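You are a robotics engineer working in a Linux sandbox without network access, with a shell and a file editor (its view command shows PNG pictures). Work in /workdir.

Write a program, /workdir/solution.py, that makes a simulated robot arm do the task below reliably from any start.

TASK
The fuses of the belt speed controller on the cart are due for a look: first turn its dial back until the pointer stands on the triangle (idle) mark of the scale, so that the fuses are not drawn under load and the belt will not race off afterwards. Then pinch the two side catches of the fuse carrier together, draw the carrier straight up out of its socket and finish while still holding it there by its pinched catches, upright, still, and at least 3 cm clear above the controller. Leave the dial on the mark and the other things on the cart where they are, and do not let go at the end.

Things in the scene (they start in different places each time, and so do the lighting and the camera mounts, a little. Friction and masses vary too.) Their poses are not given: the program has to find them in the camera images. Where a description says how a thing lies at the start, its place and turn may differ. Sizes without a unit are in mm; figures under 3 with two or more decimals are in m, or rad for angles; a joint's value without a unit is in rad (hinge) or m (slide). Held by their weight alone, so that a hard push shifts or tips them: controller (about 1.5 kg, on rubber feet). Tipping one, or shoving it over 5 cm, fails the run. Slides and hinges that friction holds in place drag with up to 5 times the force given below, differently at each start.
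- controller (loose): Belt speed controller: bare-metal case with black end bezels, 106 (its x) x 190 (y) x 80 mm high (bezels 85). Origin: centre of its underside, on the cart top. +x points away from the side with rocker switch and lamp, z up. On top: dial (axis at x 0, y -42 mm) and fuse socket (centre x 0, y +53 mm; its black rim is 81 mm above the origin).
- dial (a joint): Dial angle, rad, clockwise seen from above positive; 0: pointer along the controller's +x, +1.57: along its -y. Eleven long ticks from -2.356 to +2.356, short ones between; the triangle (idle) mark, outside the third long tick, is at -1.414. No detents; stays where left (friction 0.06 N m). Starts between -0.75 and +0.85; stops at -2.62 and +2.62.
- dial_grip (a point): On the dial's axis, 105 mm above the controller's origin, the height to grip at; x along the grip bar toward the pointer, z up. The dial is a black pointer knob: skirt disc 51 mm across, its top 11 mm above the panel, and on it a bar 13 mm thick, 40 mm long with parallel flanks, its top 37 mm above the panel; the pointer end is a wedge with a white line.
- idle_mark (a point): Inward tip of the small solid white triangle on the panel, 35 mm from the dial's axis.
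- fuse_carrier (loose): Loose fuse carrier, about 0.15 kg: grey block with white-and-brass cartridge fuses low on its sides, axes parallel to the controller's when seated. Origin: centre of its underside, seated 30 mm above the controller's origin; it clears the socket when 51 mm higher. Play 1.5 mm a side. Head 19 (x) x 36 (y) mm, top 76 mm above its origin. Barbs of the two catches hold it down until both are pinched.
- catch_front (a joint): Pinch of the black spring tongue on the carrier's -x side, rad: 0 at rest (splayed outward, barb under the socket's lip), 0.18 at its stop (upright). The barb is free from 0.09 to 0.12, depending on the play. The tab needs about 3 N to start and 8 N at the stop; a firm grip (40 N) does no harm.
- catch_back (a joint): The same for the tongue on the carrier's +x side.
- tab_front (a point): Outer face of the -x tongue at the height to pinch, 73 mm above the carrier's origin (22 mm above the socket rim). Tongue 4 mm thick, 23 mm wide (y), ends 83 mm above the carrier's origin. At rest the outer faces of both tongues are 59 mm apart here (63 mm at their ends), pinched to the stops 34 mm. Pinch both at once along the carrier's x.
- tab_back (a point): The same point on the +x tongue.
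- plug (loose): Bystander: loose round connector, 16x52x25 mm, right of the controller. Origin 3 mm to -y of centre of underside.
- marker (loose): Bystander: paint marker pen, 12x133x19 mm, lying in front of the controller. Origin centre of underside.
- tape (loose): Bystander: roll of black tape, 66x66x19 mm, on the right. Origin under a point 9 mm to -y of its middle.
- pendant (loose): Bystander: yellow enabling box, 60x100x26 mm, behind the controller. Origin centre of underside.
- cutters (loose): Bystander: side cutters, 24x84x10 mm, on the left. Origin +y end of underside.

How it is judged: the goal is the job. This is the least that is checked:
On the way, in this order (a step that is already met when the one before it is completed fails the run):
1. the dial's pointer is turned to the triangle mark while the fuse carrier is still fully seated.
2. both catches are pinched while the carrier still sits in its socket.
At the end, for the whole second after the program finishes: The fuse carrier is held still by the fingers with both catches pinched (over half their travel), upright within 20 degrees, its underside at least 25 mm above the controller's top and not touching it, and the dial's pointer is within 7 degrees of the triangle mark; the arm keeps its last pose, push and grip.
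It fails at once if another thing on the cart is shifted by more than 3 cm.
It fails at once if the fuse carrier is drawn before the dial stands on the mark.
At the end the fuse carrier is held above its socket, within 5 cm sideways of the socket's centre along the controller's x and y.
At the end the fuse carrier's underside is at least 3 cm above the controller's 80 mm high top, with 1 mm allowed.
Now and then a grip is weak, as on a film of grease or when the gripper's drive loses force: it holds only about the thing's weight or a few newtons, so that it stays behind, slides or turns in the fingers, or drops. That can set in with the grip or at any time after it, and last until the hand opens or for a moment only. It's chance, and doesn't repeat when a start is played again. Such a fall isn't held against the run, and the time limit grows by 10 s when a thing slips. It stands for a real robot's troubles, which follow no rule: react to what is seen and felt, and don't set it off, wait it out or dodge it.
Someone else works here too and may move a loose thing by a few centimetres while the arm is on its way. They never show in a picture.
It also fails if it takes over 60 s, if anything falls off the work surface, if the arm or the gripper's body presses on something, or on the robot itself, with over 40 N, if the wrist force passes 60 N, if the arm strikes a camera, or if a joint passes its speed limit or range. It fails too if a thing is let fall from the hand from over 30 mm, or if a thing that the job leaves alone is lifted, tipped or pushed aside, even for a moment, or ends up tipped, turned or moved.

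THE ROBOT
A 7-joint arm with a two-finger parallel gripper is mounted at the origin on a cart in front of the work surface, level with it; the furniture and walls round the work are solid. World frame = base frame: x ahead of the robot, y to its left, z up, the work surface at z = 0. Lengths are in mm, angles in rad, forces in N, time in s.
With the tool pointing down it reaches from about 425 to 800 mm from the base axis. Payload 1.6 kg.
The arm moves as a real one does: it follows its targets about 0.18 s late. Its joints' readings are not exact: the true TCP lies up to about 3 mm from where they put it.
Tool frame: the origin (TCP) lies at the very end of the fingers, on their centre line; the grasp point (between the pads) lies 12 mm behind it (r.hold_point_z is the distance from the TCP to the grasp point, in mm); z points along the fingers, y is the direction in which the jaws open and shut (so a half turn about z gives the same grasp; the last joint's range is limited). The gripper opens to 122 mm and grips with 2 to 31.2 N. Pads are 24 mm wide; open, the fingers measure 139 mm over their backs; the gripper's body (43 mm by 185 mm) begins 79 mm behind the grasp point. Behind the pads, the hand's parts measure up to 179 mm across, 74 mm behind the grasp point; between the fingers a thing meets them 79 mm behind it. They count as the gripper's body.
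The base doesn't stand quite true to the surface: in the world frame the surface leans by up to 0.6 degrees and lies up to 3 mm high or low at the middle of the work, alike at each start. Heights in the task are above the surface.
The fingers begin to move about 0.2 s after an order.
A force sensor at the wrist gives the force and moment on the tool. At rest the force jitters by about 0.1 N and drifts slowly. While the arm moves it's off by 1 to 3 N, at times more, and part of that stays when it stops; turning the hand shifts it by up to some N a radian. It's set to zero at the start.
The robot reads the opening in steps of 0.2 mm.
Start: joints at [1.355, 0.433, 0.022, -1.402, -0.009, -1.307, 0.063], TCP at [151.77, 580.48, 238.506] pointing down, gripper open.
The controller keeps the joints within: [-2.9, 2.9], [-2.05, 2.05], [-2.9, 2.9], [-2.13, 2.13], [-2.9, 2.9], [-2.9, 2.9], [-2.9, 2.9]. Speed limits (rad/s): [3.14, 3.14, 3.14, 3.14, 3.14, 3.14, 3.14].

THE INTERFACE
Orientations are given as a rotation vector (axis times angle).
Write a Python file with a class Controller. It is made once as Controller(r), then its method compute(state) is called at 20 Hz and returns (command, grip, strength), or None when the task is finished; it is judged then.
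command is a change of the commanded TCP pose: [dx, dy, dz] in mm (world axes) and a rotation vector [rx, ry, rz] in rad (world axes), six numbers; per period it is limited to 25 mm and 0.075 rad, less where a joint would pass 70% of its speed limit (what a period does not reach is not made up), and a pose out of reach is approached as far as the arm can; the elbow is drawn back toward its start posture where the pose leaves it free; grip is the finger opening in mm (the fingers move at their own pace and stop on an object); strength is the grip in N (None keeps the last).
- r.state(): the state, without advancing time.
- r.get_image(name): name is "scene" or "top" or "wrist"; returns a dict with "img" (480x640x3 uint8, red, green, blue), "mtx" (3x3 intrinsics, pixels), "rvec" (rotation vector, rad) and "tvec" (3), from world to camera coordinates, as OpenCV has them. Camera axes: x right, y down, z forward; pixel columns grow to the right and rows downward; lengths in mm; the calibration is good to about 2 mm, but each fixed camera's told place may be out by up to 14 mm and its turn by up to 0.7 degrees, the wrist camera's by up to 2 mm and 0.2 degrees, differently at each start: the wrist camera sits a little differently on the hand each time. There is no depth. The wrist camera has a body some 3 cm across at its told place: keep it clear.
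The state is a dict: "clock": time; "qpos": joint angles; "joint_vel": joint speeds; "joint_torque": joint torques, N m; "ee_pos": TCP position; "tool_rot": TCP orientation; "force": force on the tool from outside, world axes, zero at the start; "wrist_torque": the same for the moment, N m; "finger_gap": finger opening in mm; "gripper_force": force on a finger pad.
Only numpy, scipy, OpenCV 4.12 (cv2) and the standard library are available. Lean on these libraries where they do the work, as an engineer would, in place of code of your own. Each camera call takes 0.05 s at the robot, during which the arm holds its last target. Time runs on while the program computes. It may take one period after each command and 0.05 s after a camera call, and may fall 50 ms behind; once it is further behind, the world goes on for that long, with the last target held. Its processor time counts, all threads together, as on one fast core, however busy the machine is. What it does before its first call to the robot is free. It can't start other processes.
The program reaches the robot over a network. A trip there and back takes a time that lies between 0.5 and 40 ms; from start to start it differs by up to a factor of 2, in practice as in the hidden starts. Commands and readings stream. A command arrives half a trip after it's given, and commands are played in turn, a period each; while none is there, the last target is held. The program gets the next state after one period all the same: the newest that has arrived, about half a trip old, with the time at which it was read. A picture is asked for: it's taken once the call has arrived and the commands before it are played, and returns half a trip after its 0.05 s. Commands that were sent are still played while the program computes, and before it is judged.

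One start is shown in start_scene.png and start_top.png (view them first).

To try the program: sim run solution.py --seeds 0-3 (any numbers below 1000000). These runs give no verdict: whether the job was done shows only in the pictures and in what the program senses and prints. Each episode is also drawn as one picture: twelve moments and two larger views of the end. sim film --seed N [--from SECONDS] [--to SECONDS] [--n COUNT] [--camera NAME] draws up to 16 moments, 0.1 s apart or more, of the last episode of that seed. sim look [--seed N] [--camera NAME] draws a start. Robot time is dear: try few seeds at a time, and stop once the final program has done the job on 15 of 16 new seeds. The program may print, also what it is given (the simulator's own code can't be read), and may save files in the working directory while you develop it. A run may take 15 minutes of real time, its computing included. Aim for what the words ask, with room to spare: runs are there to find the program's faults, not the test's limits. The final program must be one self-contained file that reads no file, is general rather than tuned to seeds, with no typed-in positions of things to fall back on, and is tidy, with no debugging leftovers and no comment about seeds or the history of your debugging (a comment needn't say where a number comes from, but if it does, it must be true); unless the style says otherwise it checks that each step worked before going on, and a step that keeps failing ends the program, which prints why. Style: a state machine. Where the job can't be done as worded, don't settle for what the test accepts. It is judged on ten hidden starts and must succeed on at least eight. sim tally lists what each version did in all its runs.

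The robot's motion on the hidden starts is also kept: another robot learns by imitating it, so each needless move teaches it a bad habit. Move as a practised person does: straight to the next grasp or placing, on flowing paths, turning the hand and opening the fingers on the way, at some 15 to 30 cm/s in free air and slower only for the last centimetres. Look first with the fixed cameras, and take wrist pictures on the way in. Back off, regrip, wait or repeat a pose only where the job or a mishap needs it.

View /workdir/start_scene.png

View /workdir/start_top.png

```bash
cd /workdir; ls -la; sim --help; for c in run film look tally; do sim $c --help; done; nproc; python3 -c "import cv2,scipy;print(cv2.__version__,scipy.__version__)"
```

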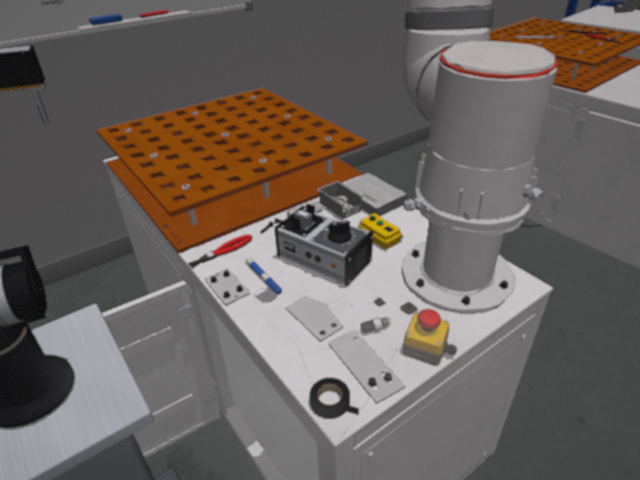

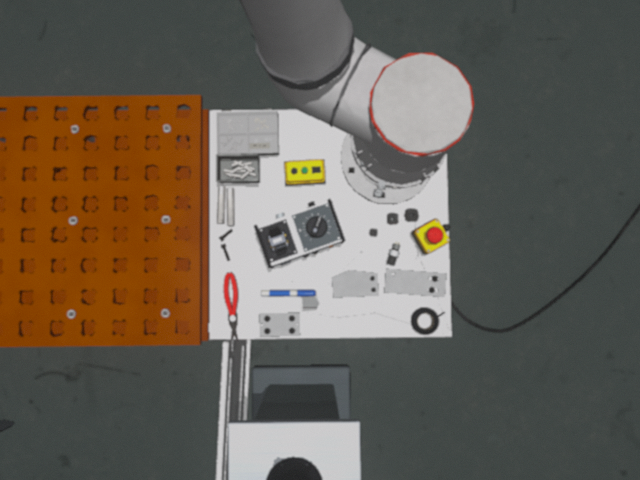

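```text
total 832
drwxr-xr-x  3 agent agent   4096 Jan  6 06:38 .
drwxr-xr-x 23 root  root    4096 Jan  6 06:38 ..
drwxr-xr-x  2 agent agent   4096 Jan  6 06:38 pics
-rw-r--r--  1 agent agent 424280 Jan  1  1970 start_scene.png
-rw-r--r--  1 agent agent 410005 Jan  1  1970 start_top.png
usage: sim [-h] {run,look,film,tally} ...

positional arguments:
  {run,look,film,tally}

options:
  -h, --help            show this help message and exit
usage: sim run [-h] [--seeds SEEDS] [--film] program

positional arguments:
  program

options:
  -h, --help     show this help message and exit
  --seeds SEEDS
  --film
usage: sim film [-h] [--seed SEED] [--from START] [--to STOP] [--n N]
                [--camera CAMERA]

options:
  -h, --help       show this help message and exit
  --seed SEED
  --from START
  --to STOP
  --n N
  --camera CAMERA
usage: sim look [-h] [--seed SEED] [--camera CAMERA]

options:
  -h, --help       show this help message and exit
  --seed SEED
  --camera CAMERA
usage: sim tally [-h] [program]

positional arguments:
  program

options:
  -h, --help  show this help message and exit
4
4.12.0 1.16.1
```

```bash
cd /workdir; mkdir -p d; cat > probe.py <<'E'
import numpy as np, cv2, pickle, time
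class Controller:
    def __init__(s,r):
        s.r=r
        print([a for a in dir(r) if not a.startswith('_')], r.hold_point_z)
    def compute(s,st):
        np.set_printoptions(precision=3,suppress=True)
        print(st)
        D={n:s.r.get_image(n) for n in ('scene','top','wrist')}
        for n,d in D.items():
            R=cv2.Rodrigues(np.array(d['rvec'],float))[0]
            print(n,d['mtx'],R,-R.T@np.ravel(d['tvec']))
        D['st']=st
        pickle.dump(D,open('d/p%d.pkl'%(time.time()*1000%1e9),'wb'))
        return None
E
sim run probe.py --seeds 0-1; ls d pics
```

```text
seed 0: ran (1.53 s)
  peaks (forces smoothed over 0.04 s; joint_speed as a share of its limit): {'wrist_N': 2.52, 'joint_speed': 0.02}
  printed:
    ['IKError', 'get_image', 'hold_point_z', 'state'] 11.5
    {'clock': 0.0, 'qpos': array([ 1.359,  0.443,  0.026, -1.411, -0.003, -1.304,  0.066]), 'joint_vel': array([ 0.005, -0.018, -0.004,  0.009, -0.011, -0.003, -0.008]), 'joint_torque': array([ -0.12 , -17.385,  -1.018,   7.896,  -0.383,  -0.01 ,   0.051]), 'ee_pos': array([145.136, 579.793, 228.684]), 'tool_rot': array([ 2.48 ,  1.921, -0.027]), 'force': array([0., 0., 0.]), 'wrist_torque': array([-0.004, -0.002, -0.005]), 'gripper_force': 0.0, 'finger_gap': 121.98}
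    scene [[472.439   0.    323.844]
     [  0.    472.439 238.77 ]
     [  0.      0.      1.   ]] [[ 0.815 -0.579 -0.034]
     [-0.366 -0.468 -0.804]
     [ 0.45   0.668 -0.593]] [ 130.541 -732.181  670.859]
    top [[566.925   0.    316.231]
     [  0.    566.925 236.654]
     [  0.      0.      1.   ]] [[-0.003 -1.     0.003]
     [-0.999  0.003 -0.048]
     [ 0.048 -0.003 -0.999]] [ 535.095  -44.81  1404.57 ]
    wrist [[488.927   0.    314.04 ]
     [  0.    488.927 239.666]
     [  0.      0.      1.   ]] [[ 0.968 -0.25  -0.007]
     [-0.239 -0.931  0.276]
     [-0.075 -0.266 -0.961]] [186.95  644.035 379.699]
seed 1: ran (1.53 s)
  peaks (forces smoothed over 0.04 s; joint_speed as a share of its limit): {'wrist_N': 2.52, 'joint_speed': 0.02}
  printed:
    ['IKError', 'get_image', 'hold_point_z', 'state'] 11.5
    {'clock': 0.0, 'qpos': array([ 1.359,  0.443,  0.026, -1.411, -0.003, -1.304,  0.066]), 'joint_vel': array([ 0.005, -0.017, -0.003,  0.01 , -0.011, -0.004, -0.008]), 'joint_torque': array([ -0.113, -17.33 ,  -0.991,   7.961,  -0.334,   0.011,   0.05 ]), 'ee_pos': array([145.137, 579.794, 228.681]), 'tool_rot': array([ 2.48 ,  1.921, -0.027]), 'force': array([0., 0., 0.]), 'wrist_torque': array([ 0.005, -0.012,  0.004]), 'gripper_force': 0.0, 'finger_gap': 121.98}
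    scene [[472.439   0.    323.844]
     [  0.    472.439 238.77 ]
     [  0.      0.      1.   ]] [[ 0.818 -0.575 -0.005]
     [-0.342 -0.48  -0.808]
     [ 0.462  0.663 -0.589]] [ 150.154 -711.472  665.743]
    top [[566.925   0.    316.231]
     [  0.    566.925 236.654]
     [  0.      0.      1.   ]] [[-0.019 -1.     0.003]
     [-1.     0.019 -0.024]
     [ 0.024 -0.004 -1.   ]] [ 524.936  -52.507 1393.791]
    wrist [[488.927   0.    314.04 ]
     [  0.    488.927 239.666]
     [  0.      0.      1.   ]] [[ 0.968 -0.25  -0.007]
     [-0.239 -0.931  0.277]
     [-0.076 -0.266 -0.961]] [186.945 644.021 379.324]
2 run
d:
p217531729.pkl
p217531809.pkl

pics:
```

```bash
cd /workdir; for s in 1 2 3 4 5 6; do sim look --seed $s --camera top; done; sim look --seed 1 --camera wrist; ls pics . ; sim tally
```

```text
picture: /workdir/pics/look_1.png
picture: /workdir/pics/look_2.png
picture: /workdir/pics/look_3.png
picture: /workdir/pics/look_4.png
picture: /workdir/pics/look_5.png
picture: /workdir/pics/look_6.png
picture: /workdir/pics/look_7.png
.:
d
pics
probe.py
start_scene.png
start_top.png

pics:
look_1.png
look_2.png
look_3.png
look_4.png
look_5.png
look_6.png
look_7.png
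version 1, probe.py: 2 runs, on seeds 0-1; peak wrist force 2 N, highest fall 0 mm, largest shift of a thing to be left alone 0 mm
The program as it stands hasn't run.
```

```bash
cd /workdir; python3 -c "
import cv2,numpy as np
ims=[cv2.imread(f'pics/look_{i}.png') for i in range(1,8)]
print([i.shape for i in ims])
c=[cv2.resize(i[100:350,200:460],None,fx=2.4,fy=2.4,interpolation=cv2.INTER_CUBIC) for i in ims[:6]]
cv2.imwrite('d/m.png',np.vstack([np.hstack(c[:3]),np.hstack(c[3:])]))
"
```

View /workdir/d/m.png

View /workdir/pics/look_7.png

```text
[(480, 640, 3), (480, 640, 3), (480, 640, 3), (480, 640, 3), (480, 640, 3), (480, 640, 3), (480, 640, 3)]
```

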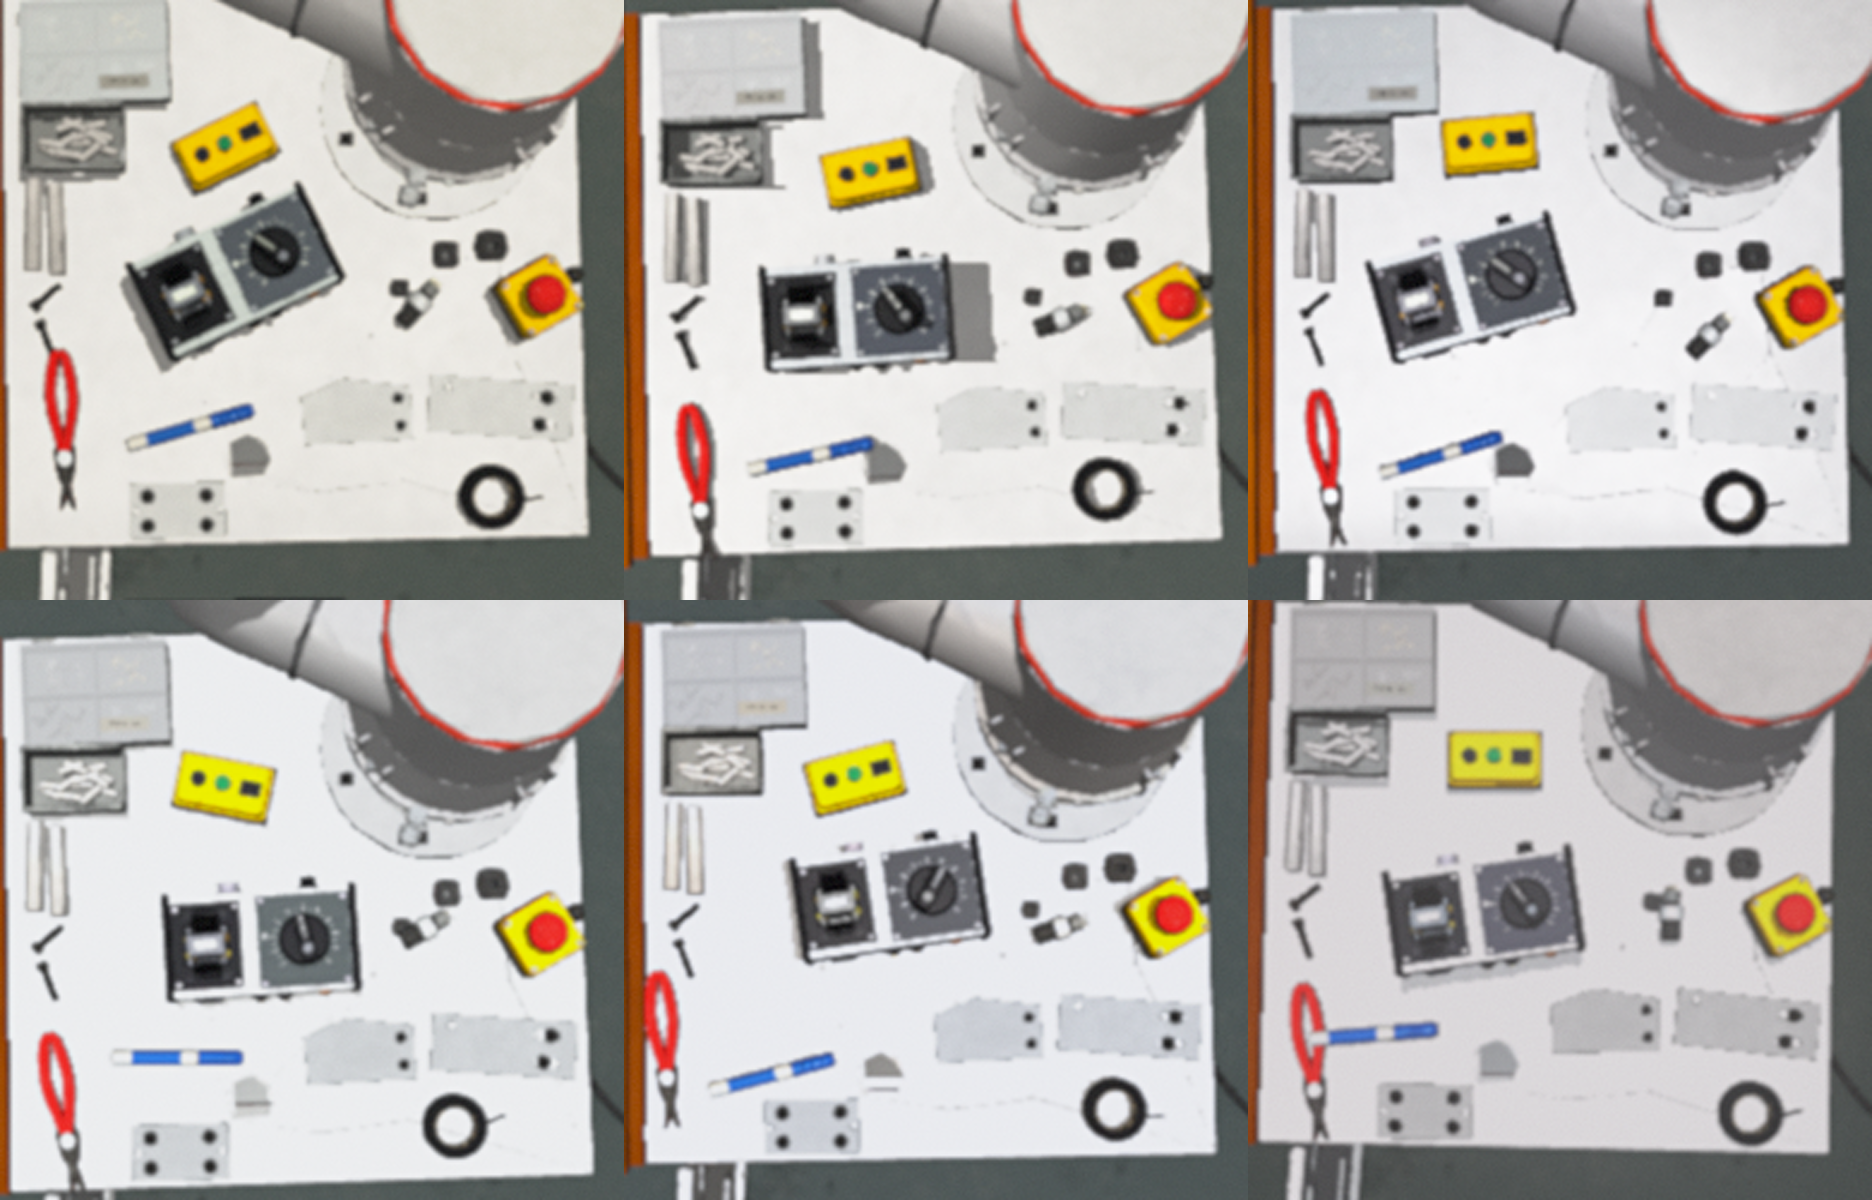

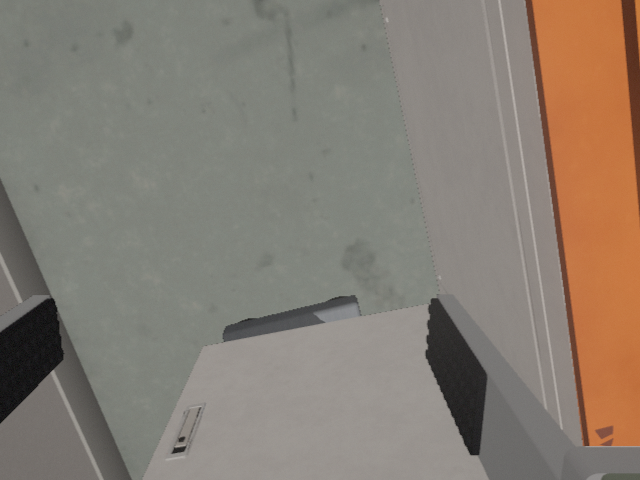

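```bash
cd /workdir; cat > util.py <<'E'
import numpy as np, cv2
def proj(d,P):
    return cv2.projectPoints(np.asarray(P,float).reshape(-1,3),np.asarray(d['rvec'],float),np.asarray(d['tvec'],float),np.asarray(d['mtx'],float),None)[0].reshape(-1,2)
def rect(d,c,yaw,z,w,h,s):
    # up = +x, left = +y
    R=cv2.Rodrigues(np.array(d['rvec'],float))[0];t=np.ravel(d['tvec'])
    ex=np.array([np.cos(yaw),np.sin(yaw),0]);ey=np.array([-np.sin(yaw),np.cos(yaw),0])
    o=np.array([c[0],c[1],z])+ex*h/2+ey*w/2
    H=d['mtx']@np.c_[R@-ey/s,R@-ex/s,R@o+t]
    return cv2.warpPerspective(d['img'],H,(int(w*s),int(h*s)),flags=cv2.INTER_CUBIC|cv2.WARP_INVERSE_MAP)
E
python3 -c "
from util import *
import pickle,glob
o=[rect(pickle.load(open(f,'rb'))['top'],(580,0),0,80,600,600,1.5) for f in sorted(glob.glob('d/p*.pkl'))]
cv2.imwrite('d/m.png',np.hstack(o)[...,::-1])"
```

View /workdir/d/m.png

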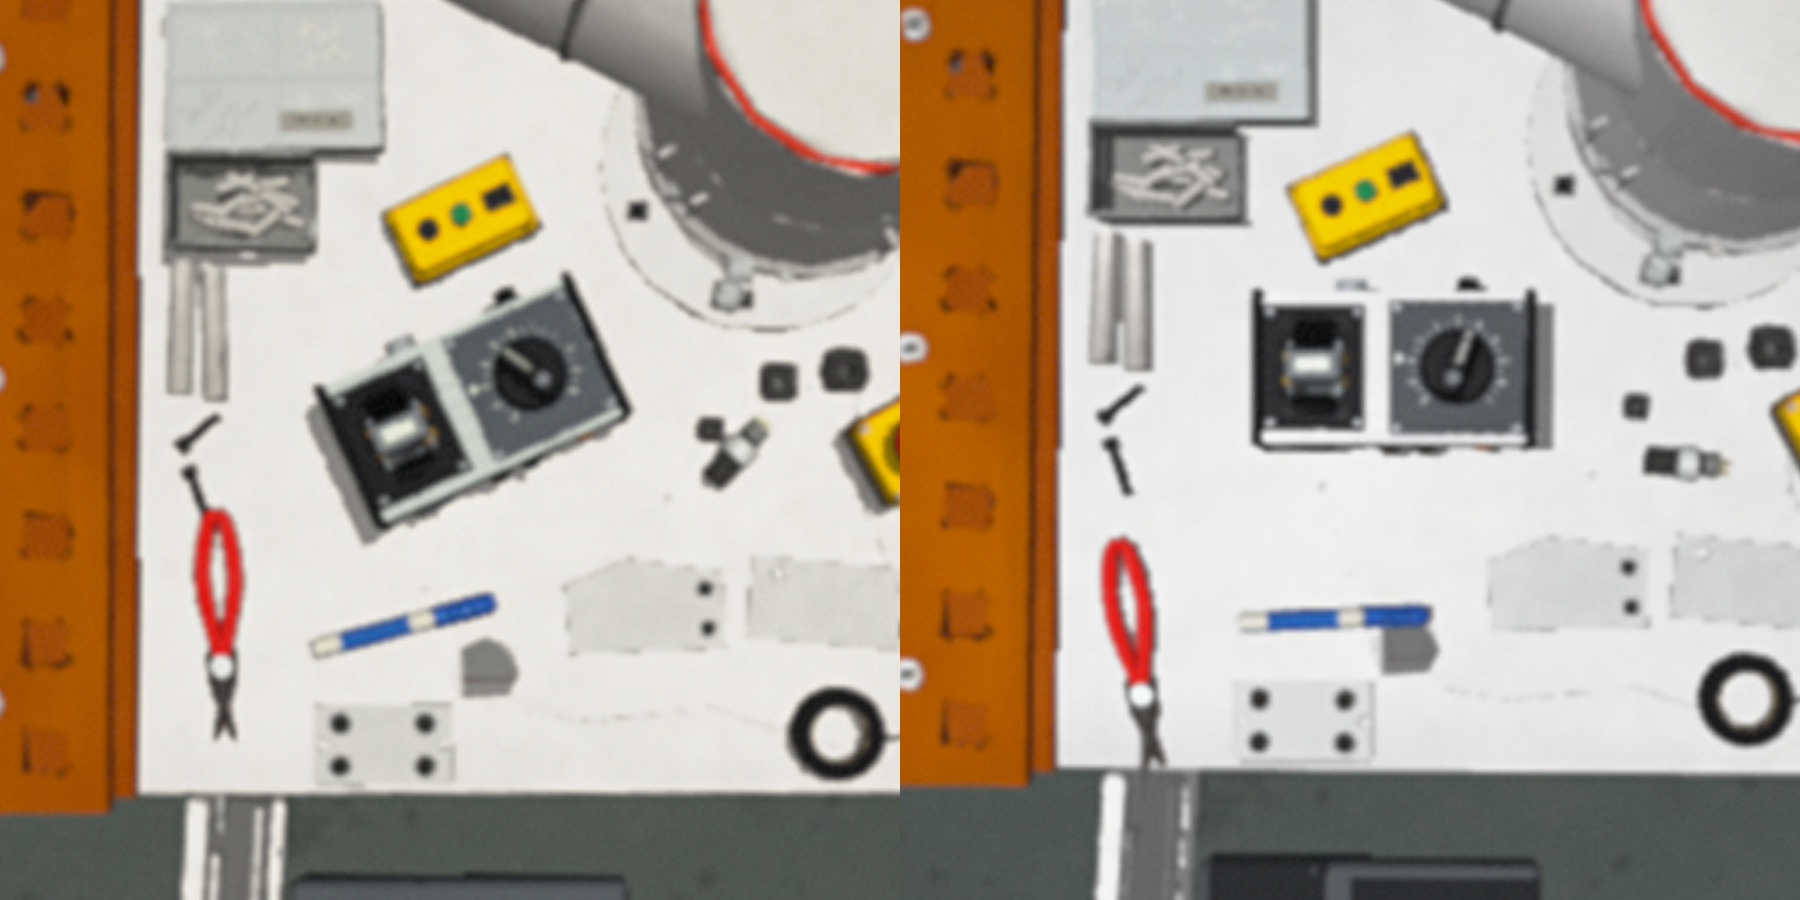

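```bash
cd /workdir; cat > probe.py <<'E'
import numpy as np, cv2, pickle, time
from scipy.spatial.transform import Rotation as Ro
def down(y): return Ro.from_euler('z',y)*Ro.from_euler('x',np.pi)
class Controller:
    def __init__(s,r):
        s.r=r; s.g=s.run(); s.D=[]; s.L=[]
    def shot(s,n='wrist'):
        d=s.r.get_image(n); d['st']=s.r.state(); d['name']=n; d['pre']=s.st; s.D.append(d)
    def go(s,p,y,T,gap,every=0):
        p0,y0=s.p.copy(),s.y; n=int(T*20)
        for i in range(1,n+1):
            u=i/n; u=u**3*(10-15*u+6*u*u)
            pn=p0+(np.array(p)-p0)*u; yn=y0+(y-y0)*u
            Rn=down(yn); c=np.r_[pn-s.p,(Rn*s.R.inv()).as_rotvec()]
            s.p,s.y,s.R=pn,yn,Rn
            if every and i%every==0: s.shot()
            yield c,gap,10
    def run(s):
        s.p=s.st['ee_pos'].copy(); s.R=Ro.from_rotvec(s.st['tool_rot']); m=s.R.as_matrix(); s.y=np.arctan2(m[1,0],m[0,0])
        s.shot('top'); s.shot('scene')
        yield from s.go([600,-40,230],0,3.5,60,10)
        for p,y,g in [([600,-40,230],0,60),([630,-70,170],0,50),([630,-70,135],-.4,50),([630,-70,135],1.4,50),([632,20,170],1.57,85),([632,20,135],1.57,85)]:
            yield from s.go(p,y,1.8,g)
            yield from s.go(p,y,.6,g)
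            s.shot()
        s.shot('scene')
        pickle.dump((s.D,s.L),open('d/probe.pkl','wb'))
    def compute(s,st):
        s.st=st
        c=next(s.g,None)
        s.L.append((st,s.p.copy(),s.y))
        return c
E
sim run probe.py --seeds 0; python3 -c "
from util import *
import pickle
D,L=pickle.load(open('d/probe.pkl','rb'))
print(len(D))
o=[d['img'] for d in D[-9:]]
cv2.imwrite('d/m.png',np.vstack([np.hstack(o[i:i+3]) for i in (0,3,6)])[...,::-1])"
```

View /workdir/d/m.png

```text
seed 0: ran (20.49 s)
  peaks (forces smoothed over 0.04 s; joint_speed as a share of its limit): {'wrist_N': 2.99, 'joint_speed': 0.45}
seed 0 drawn, picture: /workdir/pics/film_3_0.png
1 run
16
```

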